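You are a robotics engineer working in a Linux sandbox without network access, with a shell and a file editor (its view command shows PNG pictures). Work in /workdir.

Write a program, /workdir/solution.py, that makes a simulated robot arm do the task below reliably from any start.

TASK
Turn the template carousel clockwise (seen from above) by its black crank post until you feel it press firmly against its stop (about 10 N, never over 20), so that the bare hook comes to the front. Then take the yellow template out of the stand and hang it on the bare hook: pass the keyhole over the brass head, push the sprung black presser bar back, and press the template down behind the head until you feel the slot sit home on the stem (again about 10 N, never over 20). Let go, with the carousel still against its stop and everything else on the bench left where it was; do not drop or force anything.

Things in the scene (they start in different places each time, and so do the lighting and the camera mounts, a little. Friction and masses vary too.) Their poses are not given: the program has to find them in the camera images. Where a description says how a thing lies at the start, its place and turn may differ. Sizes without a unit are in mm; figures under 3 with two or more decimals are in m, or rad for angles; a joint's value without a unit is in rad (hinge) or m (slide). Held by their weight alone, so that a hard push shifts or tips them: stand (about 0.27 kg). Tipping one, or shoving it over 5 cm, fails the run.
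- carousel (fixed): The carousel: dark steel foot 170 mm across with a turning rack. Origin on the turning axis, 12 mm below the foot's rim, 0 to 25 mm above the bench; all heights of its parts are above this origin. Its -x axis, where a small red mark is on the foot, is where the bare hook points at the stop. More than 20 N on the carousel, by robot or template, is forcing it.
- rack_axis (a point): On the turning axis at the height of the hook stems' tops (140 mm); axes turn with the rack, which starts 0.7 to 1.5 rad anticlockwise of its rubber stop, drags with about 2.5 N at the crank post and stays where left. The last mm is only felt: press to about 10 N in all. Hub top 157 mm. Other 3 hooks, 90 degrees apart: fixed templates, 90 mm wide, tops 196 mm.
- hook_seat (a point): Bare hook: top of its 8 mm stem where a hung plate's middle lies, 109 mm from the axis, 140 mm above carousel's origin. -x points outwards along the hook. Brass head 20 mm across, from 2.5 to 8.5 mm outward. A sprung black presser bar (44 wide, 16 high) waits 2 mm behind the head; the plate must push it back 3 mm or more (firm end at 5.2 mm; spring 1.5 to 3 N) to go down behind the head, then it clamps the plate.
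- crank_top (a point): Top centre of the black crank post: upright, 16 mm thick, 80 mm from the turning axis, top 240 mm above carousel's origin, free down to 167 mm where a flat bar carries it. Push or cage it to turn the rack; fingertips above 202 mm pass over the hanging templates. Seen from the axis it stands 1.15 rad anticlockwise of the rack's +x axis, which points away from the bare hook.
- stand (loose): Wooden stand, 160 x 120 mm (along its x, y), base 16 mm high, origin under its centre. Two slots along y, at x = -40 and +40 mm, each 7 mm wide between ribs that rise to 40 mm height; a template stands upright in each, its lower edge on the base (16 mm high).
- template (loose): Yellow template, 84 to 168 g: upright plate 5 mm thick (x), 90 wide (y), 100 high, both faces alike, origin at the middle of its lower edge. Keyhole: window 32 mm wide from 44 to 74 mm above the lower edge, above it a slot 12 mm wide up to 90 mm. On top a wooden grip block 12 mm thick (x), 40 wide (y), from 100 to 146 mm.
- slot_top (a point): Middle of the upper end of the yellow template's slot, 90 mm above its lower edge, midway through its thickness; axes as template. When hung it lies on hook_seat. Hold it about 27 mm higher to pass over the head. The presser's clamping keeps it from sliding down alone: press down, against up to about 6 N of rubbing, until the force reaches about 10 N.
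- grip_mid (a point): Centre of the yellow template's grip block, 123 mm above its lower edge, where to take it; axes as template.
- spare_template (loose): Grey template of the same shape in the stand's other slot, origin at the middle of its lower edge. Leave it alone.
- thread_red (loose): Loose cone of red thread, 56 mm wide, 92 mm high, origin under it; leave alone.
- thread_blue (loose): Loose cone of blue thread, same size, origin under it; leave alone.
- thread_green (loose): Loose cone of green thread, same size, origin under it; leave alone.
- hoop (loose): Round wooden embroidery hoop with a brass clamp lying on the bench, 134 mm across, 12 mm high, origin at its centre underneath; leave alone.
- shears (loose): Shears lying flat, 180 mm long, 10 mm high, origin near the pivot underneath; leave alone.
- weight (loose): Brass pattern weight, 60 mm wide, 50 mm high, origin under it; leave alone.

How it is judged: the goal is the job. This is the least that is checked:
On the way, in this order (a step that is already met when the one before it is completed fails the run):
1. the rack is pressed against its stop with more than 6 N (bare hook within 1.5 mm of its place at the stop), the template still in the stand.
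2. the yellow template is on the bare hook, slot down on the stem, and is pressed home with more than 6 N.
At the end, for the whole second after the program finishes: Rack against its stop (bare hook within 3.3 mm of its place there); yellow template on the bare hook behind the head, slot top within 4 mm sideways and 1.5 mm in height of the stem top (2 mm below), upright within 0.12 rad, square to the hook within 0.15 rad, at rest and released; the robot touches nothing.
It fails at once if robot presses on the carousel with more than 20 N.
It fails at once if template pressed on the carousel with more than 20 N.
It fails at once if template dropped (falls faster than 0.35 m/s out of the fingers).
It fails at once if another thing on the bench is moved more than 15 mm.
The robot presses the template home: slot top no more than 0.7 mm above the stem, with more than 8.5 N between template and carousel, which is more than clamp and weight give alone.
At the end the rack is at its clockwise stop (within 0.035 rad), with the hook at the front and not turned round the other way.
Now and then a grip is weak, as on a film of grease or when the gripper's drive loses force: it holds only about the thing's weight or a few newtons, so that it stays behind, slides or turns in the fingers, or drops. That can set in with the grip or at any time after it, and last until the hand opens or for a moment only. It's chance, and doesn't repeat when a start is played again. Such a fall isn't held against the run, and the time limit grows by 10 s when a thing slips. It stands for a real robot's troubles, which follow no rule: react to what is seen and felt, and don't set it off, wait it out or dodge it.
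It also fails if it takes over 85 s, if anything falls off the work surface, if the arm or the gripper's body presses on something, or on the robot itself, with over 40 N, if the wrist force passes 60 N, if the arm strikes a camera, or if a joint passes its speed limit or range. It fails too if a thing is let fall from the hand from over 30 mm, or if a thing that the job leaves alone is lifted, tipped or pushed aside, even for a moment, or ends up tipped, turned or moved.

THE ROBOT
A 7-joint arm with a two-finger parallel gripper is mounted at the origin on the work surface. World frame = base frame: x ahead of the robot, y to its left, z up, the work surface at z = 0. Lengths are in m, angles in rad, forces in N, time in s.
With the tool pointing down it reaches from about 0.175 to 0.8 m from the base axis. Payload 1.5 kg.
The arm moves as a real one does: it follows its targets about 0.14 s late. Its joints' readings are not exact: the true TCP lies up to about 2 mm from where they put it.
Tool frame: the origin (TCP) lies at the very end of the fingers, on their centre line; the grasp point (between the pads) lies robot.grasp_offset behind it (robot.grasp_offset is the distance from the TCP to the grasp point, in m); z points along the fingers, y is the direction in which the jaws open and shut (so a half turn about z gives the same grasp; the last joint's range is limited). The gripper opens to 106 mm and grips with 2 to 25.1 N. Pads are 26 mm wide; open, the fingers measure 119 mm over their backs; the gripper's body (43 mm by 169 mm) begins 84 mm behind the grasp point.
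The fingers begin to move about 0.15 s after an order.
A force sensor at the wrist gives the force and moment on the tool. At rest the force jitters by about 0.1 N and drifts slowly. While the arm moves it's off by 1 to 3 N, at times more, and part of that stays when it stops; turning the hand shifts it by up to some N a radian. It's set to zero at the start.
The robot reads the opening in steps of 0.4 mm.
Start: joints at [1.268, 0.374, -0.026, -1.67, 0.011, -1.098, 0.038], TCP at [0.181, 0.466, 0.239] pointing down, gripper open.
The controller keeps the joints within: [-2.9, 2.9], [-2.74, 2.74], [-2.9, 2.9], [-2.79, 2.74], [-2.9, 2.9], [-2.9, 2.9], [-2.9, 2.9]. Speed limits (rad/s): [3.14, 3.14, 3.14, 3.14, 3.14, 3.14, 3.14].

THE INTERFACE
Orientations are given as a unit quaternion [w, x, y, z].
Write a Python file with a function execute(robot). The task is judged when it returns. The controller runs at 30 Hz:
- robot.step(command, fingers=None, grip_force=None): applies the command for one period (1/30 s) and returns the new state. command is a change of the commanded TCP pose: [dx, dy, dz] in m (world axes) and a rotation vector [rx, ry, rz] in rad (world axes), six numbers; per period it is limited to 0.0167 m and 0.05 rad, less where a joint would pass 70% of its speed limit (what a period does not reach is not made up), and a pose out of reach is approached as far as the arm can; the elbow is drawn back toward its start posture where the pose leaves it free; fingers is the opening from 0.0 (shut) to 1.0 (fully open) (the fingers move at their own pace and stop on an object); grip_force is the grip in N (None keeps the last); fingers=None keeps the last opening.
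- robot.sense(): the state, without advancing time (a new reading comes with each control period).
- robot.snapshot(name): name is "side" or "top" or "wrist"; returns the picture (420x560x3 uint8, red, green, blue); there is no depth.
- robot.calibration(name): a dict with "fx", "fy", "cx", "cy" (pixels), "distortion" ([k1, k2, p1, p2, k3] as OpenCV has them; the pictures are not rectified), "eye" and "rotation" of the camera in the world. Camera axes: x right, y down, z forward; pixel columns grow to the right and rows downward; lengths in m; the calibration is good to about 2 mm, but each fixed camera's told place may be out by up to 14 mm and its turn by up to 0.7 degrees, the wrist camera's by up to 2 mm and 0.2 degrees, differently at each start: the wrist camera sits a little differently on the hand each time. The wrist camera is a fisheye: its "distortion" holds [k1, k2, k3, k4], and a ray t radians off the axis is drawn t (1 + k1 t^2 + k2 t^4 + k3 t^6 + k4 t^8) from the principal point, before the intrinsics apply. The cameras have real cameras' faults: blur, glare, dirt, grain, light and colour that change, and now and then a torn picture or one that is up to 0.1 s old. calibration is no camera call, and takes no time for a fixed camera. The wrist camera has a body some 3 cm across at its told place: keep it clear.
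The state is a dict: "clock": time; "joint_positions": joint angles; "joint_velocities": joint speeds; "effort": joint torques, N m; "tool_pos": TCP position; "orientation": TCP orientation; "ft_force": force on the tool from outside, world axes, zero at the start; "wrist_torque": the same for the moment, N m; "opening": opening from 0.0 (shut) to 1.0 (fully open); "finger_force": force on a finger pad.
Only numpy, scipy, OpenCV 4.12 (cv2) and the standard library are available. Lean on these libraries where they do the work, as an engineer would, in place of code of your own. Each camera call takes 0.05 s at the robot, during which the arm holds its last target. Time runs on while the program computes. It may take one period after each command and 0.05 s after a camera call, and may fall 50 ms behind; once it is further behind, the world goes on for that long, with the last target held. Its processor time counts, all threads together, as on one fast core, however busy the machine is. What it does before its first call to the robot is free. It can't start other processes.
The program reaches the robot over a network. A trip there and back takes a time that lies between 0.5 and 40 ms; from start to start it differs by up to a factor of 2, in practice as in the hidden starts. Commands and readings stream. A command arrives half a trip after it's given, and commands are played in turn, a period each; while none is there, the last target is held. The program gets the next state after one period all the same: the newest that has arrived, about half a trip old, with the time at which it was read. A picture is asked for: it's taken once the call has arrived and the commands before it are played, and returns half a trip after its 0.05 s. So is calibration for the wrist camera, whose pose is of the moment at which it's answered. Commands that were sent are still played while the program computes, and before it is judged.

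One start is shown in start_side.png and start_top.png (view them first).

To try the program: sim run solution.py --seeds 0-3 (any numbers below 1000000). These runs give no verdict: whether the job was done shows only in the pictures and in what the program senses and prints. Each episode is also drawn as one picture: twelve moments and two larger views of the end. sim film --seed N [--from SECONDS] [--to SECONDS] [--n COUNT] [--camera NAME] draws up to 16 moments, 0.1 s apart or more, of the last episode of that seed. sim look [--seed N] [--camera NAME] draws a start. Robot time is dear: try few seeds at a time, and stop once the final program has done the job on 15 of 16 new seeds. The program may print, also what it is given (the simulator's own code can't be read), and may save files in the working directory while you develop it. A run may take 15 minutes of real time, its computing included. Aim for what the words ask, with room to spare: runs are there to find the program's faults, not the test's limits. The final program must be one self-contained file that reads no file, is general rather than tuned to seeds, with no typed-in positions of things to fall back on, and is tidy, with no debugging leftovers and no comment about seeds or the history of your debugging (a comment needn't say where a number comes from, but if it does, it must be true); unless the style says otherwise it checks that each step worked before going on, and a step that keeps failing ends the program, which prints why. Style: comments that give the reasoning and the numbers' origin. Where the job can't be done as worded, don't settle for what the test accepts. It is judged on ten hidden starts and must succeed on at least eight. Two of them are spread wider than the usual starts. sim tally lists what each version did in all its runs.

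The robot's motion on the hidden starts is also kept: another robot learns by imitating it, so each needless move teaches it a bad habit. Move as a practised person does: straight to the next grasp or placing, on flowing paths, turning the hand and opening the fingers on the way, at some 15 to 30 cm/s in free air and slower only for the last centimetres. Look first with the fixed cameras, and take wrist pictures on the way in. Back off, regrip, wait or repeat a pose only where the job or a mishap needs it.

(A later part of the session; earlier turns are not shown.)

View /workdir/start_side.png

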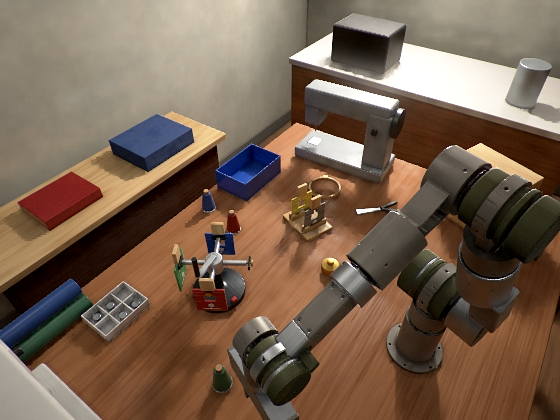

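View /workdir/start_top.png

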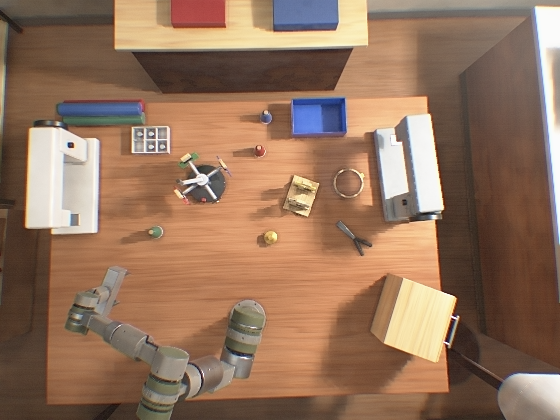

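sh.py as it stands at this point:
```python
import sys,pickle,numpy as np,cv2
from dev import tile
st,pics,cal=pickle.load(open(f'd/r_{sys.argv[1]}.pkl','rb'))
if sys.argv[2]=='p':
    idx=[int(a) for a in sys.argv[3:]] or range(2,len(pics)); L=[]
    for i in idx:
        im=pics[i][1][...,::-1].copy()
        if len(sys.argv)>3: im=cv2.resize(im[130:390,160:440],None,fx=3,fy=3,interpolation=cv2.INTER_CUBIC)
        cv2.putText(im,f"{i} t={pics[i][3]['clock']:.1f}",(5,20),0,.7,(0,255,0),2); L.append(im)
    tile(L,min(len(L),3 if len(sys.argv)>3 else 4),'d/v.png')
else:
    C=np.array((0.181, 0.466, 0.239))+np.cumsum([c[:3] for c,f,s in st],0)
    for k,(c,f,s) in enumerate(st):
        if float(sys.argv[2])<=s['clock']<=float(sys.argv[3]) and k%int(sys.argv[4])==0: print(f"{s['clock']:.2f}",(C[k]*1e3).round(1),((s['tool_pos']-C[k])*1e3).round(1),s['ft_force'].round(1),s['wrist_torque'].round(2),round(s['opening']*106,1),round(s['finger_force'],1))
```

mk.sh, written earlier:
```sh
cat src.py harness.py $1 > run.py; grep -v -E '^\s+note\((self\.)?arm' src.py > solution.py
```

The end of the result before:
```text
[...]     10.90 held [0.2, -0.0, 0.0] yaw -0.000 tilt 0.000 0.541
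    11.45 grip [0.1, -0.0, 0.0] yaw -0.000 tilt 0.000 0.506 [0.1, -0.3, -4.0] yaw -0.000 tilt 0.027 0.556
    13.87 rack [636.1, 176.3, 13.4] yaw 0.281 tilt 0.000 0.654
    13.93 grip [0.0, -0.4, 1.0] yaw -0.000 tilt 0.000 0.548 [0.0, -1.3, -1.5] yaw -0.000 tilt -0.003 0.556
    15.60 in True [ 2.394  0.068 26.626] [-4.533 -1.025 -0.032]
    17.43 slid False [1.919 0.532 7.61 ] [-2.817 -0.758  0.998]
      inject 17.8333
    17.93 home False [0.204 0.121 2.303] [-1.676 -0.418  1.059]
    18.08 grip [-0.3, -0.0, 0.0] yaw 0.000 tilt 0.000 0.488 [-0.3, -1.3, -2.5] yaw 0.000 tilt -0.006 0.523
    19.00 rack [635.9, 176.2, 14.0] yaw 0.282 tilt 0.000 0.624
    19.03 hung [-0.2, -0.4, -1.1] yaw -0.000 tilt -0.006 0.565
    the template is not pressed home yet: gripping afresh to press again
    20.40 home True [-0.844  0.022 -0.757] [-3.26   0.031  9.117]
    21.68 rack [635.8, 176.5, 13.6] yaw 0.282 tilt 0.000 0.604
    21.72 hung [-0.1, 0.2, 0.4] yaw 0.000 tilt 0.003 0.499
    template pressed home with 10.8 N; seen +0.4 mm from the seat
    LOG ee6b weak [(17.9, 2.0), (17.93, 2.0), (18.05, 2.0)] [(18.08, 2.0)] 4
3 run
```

```bash
cd /workdir; python3 sh.py 4319 15.0 15.8 1; sh mk.sh; python3 -c "
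import ast;src=open('solution.py').read();ast.parse(src);print(len(src.splitlines()),max(map(len,src.splitlines())),'note(' in src)"; sim run solution.py --seeds 100-115 > o4; grep -v -E "drawn|printed" o4
```

```text
15.07 [ 597.9 -310.8  158. ] [-0.1  0.1 -1.9] [-0.5  0.4 -0.5] [-0.01  0.    0.  ] 11.9 25.0
15.15 [ 597.9 -310.8  159.6] [-0.4  0.4 -2.8] [-0.   0.1 -1. ] [-0.01 -0.   -0.  ] 11.9 25.0
15.18 [ 597.9 -310.8  161.9] [-0.6  0.5 -5.3] [ 0.3  0.2 -0.8] [ 0.    0.   -0.01] 11.9 11.6
15.22 [ 597.9 -310.8  165.6] [-0.8  0.6 -8.8] [ 0.5  0.5 -0.9] [-0.01  0.   -0.  ] 11.9 8.1
15.25 [ 597.9 -310.8  170.9] [ -0.9   0.6 -13.6] [ 0.3  0.5 -1. ] [-0.01 -0.01 -0.  ] 11.9 7.5
15.28 [ 597.9 -310.8  170.9] [ -1.1   0.7 -12.5] [ 0.1  0.5 -0.9] [-0.01 -0.02  0.  ] 11.9 7.3
15.32 [ 597.9 -310.8  170.9] [ -1.1   0.8 -10.4] [ 0.9  1.5 -2.4] [-0.02 -0.06  0.  ] 11.9 7.3
15.35 [ 597.9 -310.8  170.9] [-0.9  0.7 -7.4] [ 0.1  1.1 -1.8] [-0.    0.01 -0.  ] 11.9 7.3
15.38 [ 597.9 -310.8  170.9] [-0.3  0.2 -4. ] [-0.1  1.  -0.2] [-0.    0.02 -0.  ] 6.5 0.0
15.42 [ 597.9 -310.8  170.9] [ 0.5 -0.4 -1.2] [0.3 0.4 0.2] [-0.03 -0.02  0.  ] 3.2 0.0
15.45 [ 597.9 -310.8  170.9] [ 0.8 -0.7  0.3] [ 0.1 -0.2  0.4] [-0.02 -0.03 -0.  ] 1.8 0.0
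15.48 [ 597.9 -310.8  170.9] [ 0.5 -0.6  0.6] [-0.1  0.2  0.3] [-0.02 -0.02 -0.01] 0.7 0.0
15.52 [ 597.9 -310.8  170.9] [ 0.  -0.3  0.2] [-0.4  0.4  0.2] [-0.02  0.01 -0.  ] 0.4 0.0
15.55 [ 597.9 -310.8  170.9] [-0.2 -0.  -0.3] [-0.1  0.  -0. ] [-0.01  0.01 -0.  ] 0.4 0.0
15.58 [ 597.9 -310.8  170.9] [-0.2  0.1 -0.3] [-0.3  0.1 -0.5] [-0.    0.01  0.  ] 0.4 0.0
15.62 [ 597.9 -310.8  170.9] [-0.   0.1  0.1] [-0.1 -0.2 -0.2] [-0.  0.  0.] 0.4 0.0
15.65 [ 597.9 -310.8  170.9] [ 0.1 -0.   0.4] [-0.   0.3  0.1] [-0.01 -0.   -0.  ] 0.4 0.0
15.68 [ 597.9 -310.8  170.9] [0.1 0.  0.3] [0.1 0.1 0.1] [-0.02 -0.01 -0.01] 0.4 0.0
15.72 [ 597.9 -310.8  170.9] [-0.1  0.1 -0.1] [-0.1  0.1 -0.5] [-0.02  0.01  0.  ] 0.4 0.0
15.75 [ 597.9 -310.8  170.9] [-0.2  0.2 -0.3] [-0.1  0.3 -0.4] [-0.01  0.01  0.  ] 0.4 0.0
15.78 [ 597.9 -310.8  170.9] [-0.1  0.2 -0.1] [ 0.1  0.4 -0.2] [-0.01 -0.   -0.  ] 2.2 0.0
1094 119 False
seed 100: ran (22.43 s, 0.34 s of it while the program computed)
  peaks (forces smoothed over 0.04 s; joint_speed as a share of its limit): {'wrist_N': 11.26, 'joint_speed': 0.46}
    rack pressed against its stop with 10.0 N
    template pressed home with 11.5 N; seen -0.6 mm from the seat
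seed 101: ran (22.5 s, 0.27 s of it while the program computed)
  peaks (forces smoothed over 0.04 s; joint_speed as a share of its limit): {'wrist_N': 11.24, 'joint_speed': 0.37}
    rack pressed against its stop with 10.0 N
    template pressed home with 11.4 N; seen +0.0 mm from the seat
seed 102: ran (24.23 s, 0.28 s of it while the program computed)
  peaks (forces smoothed over 0.04 s; joint_speed as a share of its limit): {'wrist_N': 10.43, 'joint_speed': 0.41}
    rack pressed against its stop with 9.6 N
    template pressed home with 10.8 N; seen +0.0 mm from the seat
seed 103: ran (22.02 s, 0.28 s of it while the program computed)
  peaks (forces smoothed over 0.04 s; joint_speed as a share of its limit): {'wrist_N': 11.23, 'joint_speed': 0.5}
    rack pressed against its stop with 10.2 N
    template pressed home with 11.7 N; seen -1.9 mm from the seat
seed 104: ran (23.16 s, 0.28 s of it while the program computed)
  peaks (forces smoothed over 0.04 s; joint_speed as a share of its limit): {'wrist_N': 11.0, 'joint_speed': 0.35}
    rack pressed against its stop with 9.6 N
    template pressed home with 11.5 N; seen -0.6 mm from the seat
seed 105: ran (23.1 s, 0.28 s of it while the program computed)
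  peaks (forces smoothed over 0.04 s; joint_speed as a share of its limit): {'wrist_N': 11.05, 'joint_speed': 0.35}
    rack pressed against its stop with 9.8 N
    template pressed home with 10.3 N; seen -1.5 mm from the seat
seed 106: ran (21.85 s, 0.26 s of it while the program computed)
  peaks (forces smoothed over 0.04 s; joint_speed as a share of its limit): {'wrist_N': 10.88, 'joint_speed': 0.45}
    rack pressed against its stop with 10.0 N
    template pressed home with 10.9 N; seen +0.4 mm from the seat
seed 107: ran (20.75 s, 0.28 s of it while the program computed)
  peaks (forces smoothed over 0.04 s; joint_speed as a share of its limit): {'wrist_N': 11.06, 'joint_speed': 0.39}
    rack pressed against its stop with 10.0 N
    template pressed home with 11.0 N; seen -0.1 mm from the seat
seed 108: ran (23.62 s, 0.25 s of it while the program computed)
  peaks (forces smoothed over 0.04 s; joint_speed as a share of its limit): {'wrist_N': 10.74, 'joint_speed': 0.36}
    rack pressed against its stop with 9.6 N
    template pressed home with 11.3 N; seen +3.2 mm from the seat
seed 109: ran (23.03 s, 0.3 s of it while the program computed)
  peaks (forces smoothed over 0.04 s; joint_speed as a share of its limit): {'wrist_N': 10.61, 'joint_speed': 0.41}
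    rack pressed against its stop with 9.6 N
    template pressed home with 11.0 N; seen -1.9 mm from the seat
seed 110: ran (21.22 s, 0.31 s of it while the program computed)
  peaks (forces smoothed over 0.04 s; joint_speed as a share of its limit): {'wrist_N': 10.88, 'joint_speed': 0.35}
    rack pressed against its stop with 9.8 N
    template pressed home with 11.3 N; seen -1.5 mm from the seat
seed 111: ran (25.17 s, 0.28 s of it while the program computed)
  peaks (forces smoothed over 0.04 s; joint_speed as a share of its limit): {'wrist_N': 10.97, 'joint_speed': 0.48}
    rack pressed against its stop with 10.1 N
    the grip has weakened: setting the template down for a fresh grip
    template pressed home with 12.1 N; seen +0.0 mm from the seat
seed 112: ran (22.33 s, 0.28 s of it while the program computed)
  peaks (forces smoothed over 0.04 s; joint_speed as a share of its limit): {'wrist_N': 10.43, 'joint_speed': 0.31}
    rack pressed against its stop with 9.5 N
    template pressed home with 11.0 N; seen +0.5 mm from the seat
seed 113: ran (20.67 s, 0.27 s of it while the program computed)
  peaks (forces smoothed over 0.04 s; joint_speed as a share of its limit): {'wrist_N': 11.07, 'joint_speed': 0.42}
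    rack pressed against its stop with 9.9 N
    template pressed home with 12.3 N; seen -1.4 mm from the seat
seed 114: ran (20.89 s, 0.28 s of it while the program computed)
  peaks (forces smoothed over 0.04 s; joint_speed as a share of its limit): {'wrist_N': 10.99, 'joint_speed': 0.45}
    rack pressed against its stop with 9.9 N
    template pressed home with 11.3 N; seen +0.0 mm from the seat
seed 115: ran (21.96 s, 0.28 s of it while the program computed)
  peaks (forces smoothed over 0.04 s; joint_speed as a share of its limit): {'wrist_N': 10.69, 'joint_speed': 0.36}
    rack pressed against its stop with 9.7 N
    template pressed home with 11.2 N; seen -0.6 mm from the seat
16 run
```

```bash
cd /workdir; python3 - <<'E'
import re,cv2,numpy as np
fs=re.findall(r'picture: (\S+)',open('o4').read()); A=[];B=[]
for f in fs:
    im=cv2.imread(f); w=cv2.resize(im[675+130:675+320,210:470],None,fx=1.7,fy=1.7,interpolation=cv2.INTER_CUBIC); cv2.putText(w,f[-7:-4],(5,22),0,.8,(0,255,0),2); A.append(w)
    B.append(cv2.resize(im[675+120:675+280,750:1020],None,fx=1.6,fy=1.6,interpolation=cv2.INTER_CUBIC))
for L,n in ((A,'v'),(B,'v1')): cv2.imwrite(f'd/{n}.png',np.vstack([np.hstack(L[i:i+4]) for i in range(0,16,4)]))
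E
sim film --seed 108 --from 17 --to 23.5 --n 12 --camera wrist; sim film --seed 111 --from 9.5 --to 17 --n 16 --camera wrist; sed -n 1,480p solution.py
```

View /workdir/d/v.png

View /workdir/d/v1.png

```text
picture: /workdir/pics/part_1_108.png
picture: /workdir/pics/part_2_111.png
"""Turn the carousel to its stop, then hang the yellow template on the bare hook.

The fixed cameras give rough poses, the wrist camera exact ones: in both, the edges of a
box-and-cylinder model are matched to the picture, which works in any light. The last
millimetres at the stop, the presser and the seat are felt. Lengths are in m, except in the
shape models, which are in mm.
"""
import time

import cv2
import numpy as np
from numpy.lib.stride_tricks import sliding_window_view
from scipy.spatial import KDTree
from scipy.spatial.transform import Rotation

cv2.setNumThreads(1)
MM = 1e-3
UP = np.array([0.0, 0.0, 1.0])
CRANK_BEARING = 1.15  # of the post, from the rack's +x axis
inv = np.linalg.inv


# ---------------------------------------------------------------- poses (4x4 matrices)

def pose(position=(0, 0, 0), rotvec=(0, 0, 0)):
    matrix = np.eye(4)
    matrix[:3, :3] = cv2.Rodrigues(np.array(rotvec, float))[0]
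    matrix[:3, 3] = position
    return matrix


def pose_from_quaternion(position, wxyz):
    return pose(position, Rotation.from_quat(np.roll(wxyz, -1)).as_rotvec())


def upright(position, yaw):
    return pose(position, yaw * UP)


def apply(matrix, points):
    return np.asarray(points) @ matrix[:3, :3].T + matrix[:3, 3]


def yaw_of(matrix):
    return np.arctan2(matrix[1, 0], matrix[0, 0])


def wrap(angle):
    return (angle + np.pi) % (2 * np.pi) - np.pi


def mean_pose(poses):
    return upright(np.mean([p[:3, 3] for p in poses], axis=0), np.mean([yaw_of(p) for p in poses]))


# ---------------------------------------------------------------- shape models

def box(x, y, z, turn=0.0, solid=True):
    """A box over the given (low, high) spans in mm, turned about z; not solid: a hole."""
    spans = np.array([x, y, z], float) * MM
    return upright((0, 0, 0), turn) @ pose(spans.mean(1)), np.ptp(spans, axis=1) / 2, False, solid


def post(radius, z, x=0.0, turn=0.0):
    """An upright cylinder, x mm from the origin."""
    frame, half, _, _ = box((x - radius, x + radius), (-radius, radius), z, turn)
    return frame, half, True, True


def rod(radius, x, z, turn=0.0):
    """A level cylinder that points away from the origin, its axis at height z."""
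    frame, half, _, _ = box(x, (-radius, radius), (z - radius, z + radius), turn)
    return frame @ pose(rotvec=(0, np.pi / 2, 0)), half[::-1], True, True


class Model:
    """Boxes and cylinders; tells which of their edges a camera sees."""

    def __init__(self, parts, spacing):
        points, tangents, flanks, slabs = [], [], [], []
        for frame, half, is_round, solid in parts:
            def along(length):
                count = max(2, round(length / (spacing * MM)))
                return (np.arange(count) + 0.5) / count * 2 - 1

            lines = []
            if is_round:
                angle = np.pi * along(2 * np.pi * max(half[0], 1.5 * spacing * MM))
                cos, sin = np.cos(angle), np.sin(angle)
                lines = [(np.c_[cos, sin, 0 * cos + end], np.c_[-sin, cos, 0 * cos]) for end in (-1, 1)]
                flanks += [np.r_[apply(frame, UP * half * s), frame[:3, 2], half[0]] for s in along(2 * half[2])]
            else:
                # Edges across a plate's thickness are too short to give a direction.
                for axis in np.flatnonzero(half > 3.2 * MM):
                    s = along(2 * half[axis])
                    for a, b in ((1, 1), (1, -1), (-1, 1), (-1, -1)):
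                        lines.append((np.roll(np.c_[s, 0 * s + a, 0 * s + b], axis, 1),
                                      np.tile(np.eye(3)[axis], (len(s), 1))))
            points += [apply(frame, p * half) for p, _ in lines]
            tangents += [t @ frame[:3, :3].T for _, t in lines]
            if solid:
                # For hiding, a part is the space between five pairs of planes, a little inside
                # its surface so that it leaves its own edges in sight (a cylinder: an octagon).
                normals = np.r_[np.eye(3), np.array([[1, 1, 0], [1, -1, 0]]) / np.sqrt(2)]
                reach = np.r_[half, half[0], half[0]] if is_round else np.r_[half, 1.0, 1.0]
                reach = reach * ([0.92, 0.92, 1, 0.92, 0.92] if is_round else 1) - 0.2 * MM
                normals = normals @ frame[:3, :3].T
                slabs.append(np.c_[normals, normals @ frame[:3, 3], reach])
        self.points, self.tangents = np.vstack(points), np.vstack(tangents)
        self.flanks = np.reshape(flanks, (-1, 7))
        self.slabs = np.array(slabs, np.float32).transpose(1, 0, 2)

    def hides(self, eye, points):
        normals, middle, reach = self.slabs[..., :3], self.slabs[..., 3:4], self.slabs[..., 4:]
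        rate = 1 / (normals @ np.float32(eye - points).T + np.float32(1e-9))
        centre, spread = (middle - normals @ np.float32(points).T) * rate, reach * np.abs(rate)
        enter, leave = (centre - spread).max(0), (centre + spread).min(0)
        return (np.maximum(enter, 0) < np.minimum(leave, 1)).any(0)

    def edges(self, eye):
        """Points and directions of the edges seen from eye, all in the model's frame."""
        centre, axis, radius = self.flanks[:, :3], self.flanks[:, 3:6], self.flanks[:, 6:]
        side = np.cross(axis, eye - centre)
        side *= radius / np.linalg.norm(side, axis=1, keepdims=True)
        points = np.vstack([self.points, centre + side, centre - side])
        tangents = np.vstack([self.tangents, axis, axis])
        seen = ~self.hides(eye, points)
        return points[seen], tangents[seen]


def template_parts(x=0.0, z=0.0, turn=0.0):
    plate = (x - 2.5, x + 2.5)
    return [box(plate, (-45, 45), (z, z + 100), turn),
            box(plate, (-16, 16), (z + 44, z + 74), turn, solid=False),
            box((x - 6, x + 6), (-20, 20), (z + 100, z + 146), turn)]


def hook_parts(turn, presser_face):
    # The arm's and the presser's thickness were measured in wrist pictures.
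    return [rod(8, (25, 97.5), 136, turn), rod(10, (111.5, 117.5), 136, turn),
            box((presser_face - 5, presser_face), (-22, 22), (128, 144), turn)]


def rack_parts():
    # Column, hub and flat bar: widths measured in wrist pictures, heights from the description.
    parts = [post(85, (0, 12)), post(16, (12, 110)), post(25, (110, 157)),
             box((-4, 84), (-8.5, 8.5), (157, 167), CRANK_BEARING), post(8, (167, 240), 80, CRANK_BEARING)]
    for turn in (-np.pi / 2, 0, np.pi / 2):
        parts += template_parts(109, 50, turn) + hook_parts(turn, 106.5)
    return parts + hook_parts(np.pi, 109.5)


def stand_parts():
    # The ribs' length and thickness were measured in wrist pictures.
    parts = [box((-80, 80), (-60, 60), (0, 16))]
    parts += [box((x + s * 3.5, x + s * 11.5), (-50, 50), (16, 40)) for x in (-40, 40) for s in (-1, 1)]
    return parts + template_parts(-40, 16) + template_parts(40, 16)


def hand_model(gap):
    """The gripper in the tool frame, drawn generously: it only serves to hide edges."""
    parts = [box((-22, 22), (-90, 90), (-140, -102))]
    for side in (-1, 1):
        inner = gap / MM / 2 - 1
        parts += [box((-15, 15), (side * inner, side * (inner + 11)), (-45, 2)),
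                  box((-16, 16), (side * inner, side * (inner + 18)), (-97, -45)),
                  box((-20, 20), (side * (inner + 4), side * (inner + 45)), (-97, -82))]
    return Model(parts, spacing=50)


# Outlines have fewer edge points and serve for searching; the dense models serve for fitting.
RACK, RACK_OUTLINE = Model(rack_parts(), 4), Model(rack_parts(), 10)
STAND, STAND_OUTLINE = Model(stand_parts(), 4), Model(stand_parts(), 10)
TEMPLATE = Model(template_parts(), 3)
UPRIGHT_DOUBT = (0.01, 0.01, 0.005, 0, 0, 0.1)  # for fit(): a thing that can shift and turn but not tilt


# ---------------------------------------------------------------- pictures

class View:
    """A picture, where it was taken from, and what stood in the way [(model, pose), ...]."""

    def __init__(self, image, calibration, camera, blockers=(), tool=None):
        self.image = np.float32(image) * np.float32(128 / max(np.median(image[::6, ::6]), 8))
        self.blockers, self.tool = list(blockers), tool
        self.eye, self.to_camera = camera[:3, 3], inv(camera)
        c = calibration
        self.matrix = np.array([[c["fx"], 0, c["cx"]], [0, c["fy"], c["cy"]], [0, 0, 1]])
        self.distortion = np.array(c["distortion"], float)

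    def project(self, points):
        if not len(points):
            return np.zeros((0, 2))
        local = apply(self.to_camera, np.reshape(points, (-1, 3)))
        rays = local[:, :2] / np.maximum(local[:, 2:], 1e-3)
        if len(self.distortion) == 4:
            pixels = cv2.fisheye.distortPoints(rays[None], self.matrix, self.distortion)
        else:
            # Beyond the picture the lens polynomial folds back, so such rays are left out.
            pixels = cv2.projectPoints(np.c_[rays, np.ones(len(rays))], np.zeros(3), np.zeros(3),
                                       self.matrix, self.distortion)[0]
            pixels[np.hypot(*rays.T) > 0.9] = -1e3
        return pixels.reshape(np.shape(points)[:-1] + (2,))

    def shows(self, points):
        pixels = self.project(points)
        seen = ((pixels > 5) & (pixels < np.array(self.image.shape[1::-1]) - 6)).all(1)
        for model, where in self.blockers:
            seen &= ~model.hides(apply(inv(where), self.eye), apply(inv(where), points))
        return seen

    def edges(self, model, where):
        """The visible edge points (model frame), their pixels and their normals in the picture."""
        points, tangents = model.edges(apply(inv(where), self.eye))
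        pixels = self.project(apply(where, points))
        run = self.project(apply(where, points + tangents * MM)) - pixels
        length = np.hypot(*run.T) + 1e-9
        # An edge that points nearly at the camera has no clear direction in the picture.
        keep = self.shows(apply(where, points)) & (length > 0.25 * np.median(length))
        return points[keep], pixels[keep], (run[:, ::-1] * [1, -1] / length[:, None])[keep]

    def sample(self, pixels, image=None):
        return cv2.remap(self.image if image is None else image, np.float32(pixels), None, cv2.INTER_LINEAR)

    def edge_field(self):
        """Edge direction as (cos, sin) of twice its angle, scaled by contrast against the
        neighbourhood. It ignores exposure and colour, and grain averages out to zero."""
        smooth = cv2.GaussianBlur(self.image, (0, 0), 0.7)
        gx, gy = cv2.Sobel(smooth, -1, 1, 0), cv2.Sobel(smooth, -1, 0, 1)
        xx, yy, xy = (cv2.transform(a * b, np.ones((1, 3))) for a, b in ((gx, gx), (gy, gy), (gx, gy)))
        energy = xx + yy
        scale = energy + 0.5 * cv2.blur(energy, (9, 9)) + 2 * np.median(energy[::4, ::4]) + 1
        return cv2.merge([(xx - yy) / scale, 2 * xy / scale])


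def sweep(view, model, centre, reach, yaws, cell):
    """Score an upright model at every place within reach (x, y) of centre and at every yaw.

    The edge field is laid out on level planes, on which moving the model is a plain shift.
    A generator, like all slow vision here: it yields often so that the arm can be fed meanwhile.
    Returns the scores [yaw, x, y] and the x and y of their cells."""
    field = view.edge_field()
    yield
    cells = np.ceil(np.array(reach) / cell).astype(int)
    rim = int(np.hypot(*model.points[:, :2].T).max() / cell) + 2
    size = 2 * (cells + rim) + 1
    # The lens is smooth enough to project every eighth cell only and interpolate the rest.
    knots = np.ceil(size / 8).astype(int) + 1
    grid = np.stack(np.meshgrid(*[centre[k] + (np.arange(knots[k]) * 8 - 0.5 - cells[k] - rim) * cell
                                  for k in (0, 1)], 0.0, indexing="ij"), -1)[:, :, 0]
    doubled = np.arange(8) * np.pi / 4
    directions = np.float32(np.c_[np.cos(doubled), np.sin(doubled)] * 100)
    planes = []
    for level in range(int(model.points[:, 2].max() / cell) + 2):
        pixels = np.float32(view.project(grid + UP * (centre[2] + level * cell)))
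        pixels = cv2.resize(pixels, None, fx=8, fy=8)[4:4 + size[0], 4:4 + size[1]]
        planes.append(np.int8(directions @ view.sample(pixels, field).reshape(-1, 2).T).reshape(8, *size))
        if level % 12 == 11:
            yield
    windows = sliding_window_view(np.array(planes), 2 * cells + 1, axis=(2, 3))
    scores = []
    for yaw in yaws:
        points, _, normals = view.edges(model, upright(centre, yaw))
        i, j, level = np.rint(apply(upright((0, 0, 0), yaw), points) / cell).astype(int).T
        direction = np.rint(np.arctan2(normals[:, 1], normals[:, 0]) * 8 / np.pi).astype(int) % 8
        total = windows[level, direction, i + rim, j + rim].sum(0, dtype=np.int32)
        scores.append(total / (100 * max(len(points), 30)))
        yield
    return np.array(scores), *(centre[k] + np.arange(-cells[k], cells[k] + 1) * cell for k in (0, 1))


def find_edges(view, pixels, normals, window):
    """For each point, the offset along its normal to the best edge within window pixels,
    and how much that edge is to be trusted (0 to 1)."""
    offsets = np.arange(-window - 1.5, window + 1.6, 0.5)
    line = pixels[:, None] + normals[:, None] * offsets[:, None]
    tangents = (normals[:, ::-1] * [1, -1])[:, None]
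    profile = sum(view.sample(line + tangents * s) for s in (-1.5, -0.5, 0.5, 1.5)) / 4
    slope = np.linalg.norm(profile[:, 3:] - profile[:, :-3], axis=2)
    offsets = (offsets[3:] + offsets[:-3])[1:-1] / 2
    left, middle, right = slope[:, :-2], slope[:, 1:-1], slope[:, 2:]
    merit = ((middle >= left) & (middle > right)) * np.sqrt(middle) * np.exp(-(offsets / window) ** 2)
    best = np.arange(len(pixels)), merit.argmax(1)
    left, middle, right = left[best], middle[best], right[best]
    fraction = np.clip(0.5 * (right - left) / np.maximum(2 * middle - left - right, 1e-3), -0.5, 0.5)
    return offsets[best[1]] + 0.5 * fraction, (merit[best] > 0) * middle ** 2 / (middle ** 2 + 20 ** 2)


def fit(view, model, guess, sigma, windows=(5, 4, 3, 2, 2, 1.5)):
    """Pull a model's edges onto those in the picture (robust Gauss-Newton).

    sigma is the doubt in the guess along and about the model's own axes. Returns the pose and
    its support: the share of the visible edge that then lies within 0.7 pixel of a clear edge."""
    change, sigma = np.zeros(6), np.maximum(sigma, 1e-7)
    for window in windows:
        points, pixels, normals = view.edges(model, guess @ pose(change[:3], change[3:]))
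        if len(points) < 10:
            return guess, 0.0
        nudged = [apply(guess @ pose(*np.split(change + d, 2)), points) for d in 1e-4 * np.eye(6)]
        jacobian = ((view.project(np.array(nudged)) - pixels) * normals).sum(2).T / 1e-4
        offset, trust = find_edges(view, pixels, normals, window)
        step = np.zeros(6)
        for _ in range(4):
            weighted = jacobian.T * (trust / (1 + ((offset - jacobian @ step) / (0.3 * window)) ** 2))
            step = np.linalg.solve(weighted @ jacobian + np.diag(sigma ** -2), weighted @ offset - change / sigma ** 2)
        change += step
        yield
    return guess @ pose(change[:3], change[3:]), np.mean(trust * (np.abs(offset - jacobian @ step) < 0.7))


def finish(job):
    """Run a generator to its end and return its result."""
    try:
        while True:
            next(job)
    except StopIteration as done:
        return done.value


def peak(scores, xs, ys, yaws, z):
    a, i, j = np.unravel_index(scores.argmax(), scores.shape)
    return upright((xs[i], ys[j], z), yaws[a])


def survey(views, outline, z, yaws):
    """Search the whole bench in front of the arm; returns the thing's pose as each camera has it.

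    Told poses that are 14 mm and 0.7 degrees out let the cameras disagree by centimetres, so
    each map of scores is spread by 3 cm before they are added."""
    maps, total = [], 0
    for view in views:
        scores, xs, ys = yield from sweep(view, outline, np.array([0.55, 0, z]), (0.3, 0.55), yaws, 0.007)
        maps.append(scores)
        total = total + np.array([cv2.dilate(s, np.ones((9, 9))) for s in np.float32(scores)])
        yield
    a, i, j = np.unravel_index(total.argmax(), total.shape)
    a, i, j = np.abs(yaws - yaws[a]) < 0.15, np.abs(xs - xs[i]) < 0.036, np.abs(ys - ys[j]) < 0.036
    return [peak(scores[np.ix_(a, i, j)], xs[i], ys[j], yaws[a], z) for scores in maps]


def locate(view, outline, model, guess, heights, reach, turn):
    """Search around a guess in a wrist picture, then fit. Returns the pose and its support."""
    yaws = yaw_of(guess) + np.arange(-turn, turn + 0.01, 0.05)
    found = []
    for z in heights:
        scores, xs, ys = yield from sweep(view, outline, np.r_[guess[:2, 3], z], (reach, reach), yaws, 0.004)
        found.append((scores.max(), peak(scores, xs, ys, yaws, z)))
    return (yield from fit(view, model, max(found, key=lambda f: f[0])[1], UPRIGHT_DOUBT))



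def stop_from_mark(view, rack):
    """The rack's yaw at its stop, from the red mark on the foot; None if that is not in sight.

    It goes by the first red clockwise of the bare hook. Should that be the red template's edge
    instead, the guess is early, which only makes the slow part of the turn longer."""
    yaws = yaw_of(rack) - np.arange(0.36, 1.7, 0.02)
    # The mark is a block about 12 mm wide, 74 mm from the axis (measured in wrist pictures).
    points = rack[:3, 3] + np.c_[-0.074 * np.cos(yaws), -0.074 * np.sin(yaws), 0 * yaws + 0.017]
    seen = view.shows(points) & ~RACK.hides(apply(inv(rack), view.eye), apply(inv(rack), points))
    redness = (view.sample(view.project(points)[None])[0] @ [1, -2, 1])[np.cumprod(seen) > 0]
    if len(redness) < 20 or redness.max() - np.percentile(redness, 15) < 18:
        return None
    # Colour is blurred: in the top camera the red reaches half strength about 0.12 rad before the stop.
    return yaws[np.argmax(redness > (redness.max() + np.percentile(redness, 15)) / 2)] - 0.12


def yellowness(colours):
    """About 0.2 on the yellow plate and 0 on wood or grey, whatever the exposure."""
    return colours @ np.float32([-1, 2, -1]) / (colours.sum(-1) + 40)


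def yellow_side(view, stand):
    """Positive if the template in the stand's +x slot looks the yellower one; 0 if one is hidden."""
    y, z = (g.ravel() for g in np.meshgrid([-42, -34, -26, 26, 34, 42], [50, 65, 80, 95, 110]))
    plate = np.vstack([np.c_[0 * y + x, y, z] for x in (-2.5, 2.5)] + [np.c_[0 * y, y, 0 * y + 116]]) * MM
    means = []
    for x in (-0.04, 0.04):
        points = plate + [x, 0, 0]
        points = apply(stand, points[~STAND.hides(apply(inv(stand), view.eye), points)])
        points = points[view.shows(points)]
        if len(points) < 8:
            return 0.0
        means.append(yellowness(view.sample(view.project(points)[None])).mean())
    return means[1] - means[0]


def gauge(view, expected, spans):
    """The template's pose from the wrist camera, which sees it edge-on between the fingers.

    Its long edges only show where its plane is. A slide or turn within the plane shows in five
    short cross edges (two corners of the plate, three of the block) and in where the yellow
    ends. spans: how far to search sideways, in height and in turn about the grip's middle.
    Returns the pose and how well it matches (1 at best)."""
    expected, _ = yield from fit(view, TEMPLATE, expected, (0.002, 0, 0, 0, 0, 0), (4, 2, 1.5))
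    # Points as (y, z) from the grip's middle. The block's corners are rounded; where they
    # show was measured in wrist pictures.
    edges = [(45, -123), (45, -23), (19.2, -23), (19.8, 23), (-19.4, 23)]
    plate = [(45, -108), (45, -85), (45, -45), (42, -23), (32, -23), (22, -23)]
    beside = [(48, -123), (52, -123), (20, -15), (20, 10)]
    y, z = np.array(edges + plate + beside).T[:, :, None] * MM

    def pixels_at(side, rise, turn):
        cos, sin = np.cos(turn), np.sin(turn)
        points = np.stack([0 * cos * y, side + y * cos - z * sin, 0.123 + rise + y * sin + z * cos], -1)
        return view.project(apply(expected, points))

    # Glare and shade change the contrast from place to place, so it is judged along the template.
    line = np.linspace(*pixels_at(0.0, 0.0, 0.0)[[0, 4], 0], 100)[None]
    image = cv2.blur(view.image, (5, 1))
    slope = np.linalg.norm(cv2.Sobel(image, -1, 0, 1), axis=2)
    strength = cv2.GaussianBlur(slope / (slope + 2 * np.mean(view.sample(line, slope)) + 1), (0, 0), 0.5)
    yellow = yellowness(image)
    low, high = np.percentile(view.sample(line, yellow), (25, 85))
    yellow = np.clip((yellow - np.float32(low)) / np.float32(max(high - low, 0.05)), 0, 1)
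    best, coarse, fine = np.zeros(3), (0.0006, 0.0015, 0.015), (0.0002, 0.0005, 0.003)
    for reach, steps in ((spans, coarse), (np.minimum(spans, coarse), fine)):
        axes = [b + np.linspace(-r, r, 2 * int(np.ceil(r / step)) + 1) for b, r, step in zip(best, reach, steps)]
        side, rise, turn = (g.ravel() for g in np.meshgrid(*axes))
        pixels = pixels_at(side, rise, turn)
        edge, tint = view.sample(pixels[:5], strength), view.sample(pixels[5:], yellow)
        # Edges give the precision; yellow on the plate and none beside it rules out look-alikes.
        match = 0.7 * edge.mean(0) + 0.3 * (tint[:6].mean(0) - tint[6:].mean(0))
        doubt = sum((value / max(span, 1e-6)) ** 2 for value, span in zip((side, rise, turn), spans))
        k = np.argmax(match - 0.02 * doubt)  # among equals, the smallest move
        best = np.r_[side[k], rise[k], turn[k]]
        yield
    return expected @ pose((0, best[0], 0.123 + best[1]), (best[2], 0, 0)) @ pose(-0.123 * UP), match[k]


# ---------------------------------------------------------------- the arm

PERIOD = 1 / 30
FULL_GAP = 0.106
GRIP_FORCE = 25.0
START_TARGET = (0.181, 0.466, 0.239)  # the told start; the first readings sag some mm below it


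class Failure(Exception):
    """A step keeps failing, so the job ends."""


class Slipped(Exception):
    """The template is still between the fingers, but needs a fresh grip."""


class Lost(Exception):
    """The fingers have closed on nothing."""


def tool_pose(vector):
    """Hand poses are vectors (x, y, z, yaw, tilt about the jaws' axis, roll); no turn = pointing down."""
    return pose(vector[:3], Rotation.from_euler("ZYX", vector[3:] + np.array([0, 0, np.pi])).as_rotvec())


def tool_vector(matrix):
    yaw, tilt, roll = Rotation.from_matrix(matrix[:3, :3]).as_euler("ZYX")
    # The last joint is centred when the yaw equals the hand's bearing from the base.
    bearing = np.arctan2(matrix[1, 3], matrix[0, 3])
    return np.r_[matrix[:3, 3], bearing + wrap(yaw - bearing), tilt, wrap(roll - np.pi)]


def shift(vector):
    return np.r_[vector, 0, 0, 0]


def within_reach(vector):
    """Tip the fingers outwards as far as needed to keep the elbow bent.

    From a fit of TCP to joint readings: shoulder 287 mm high, wrist 314 mm behind the TCP,
    839 mm between them with the arm straight."""
    vector = vector.copy()
    while vector[4] > -0.45 and np.linalg.norm(apply(tool_pose(vector), -0.314 * UP) - 0.287 * UP) > 0.805:
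        vector[4] -= 0.01
    return vector


class Arm:
    """Motion is a sum of smooth strokes. Starting one before the last has ended rounds the
    corner between them, and a correction from a picture is just one more stroke."""
```

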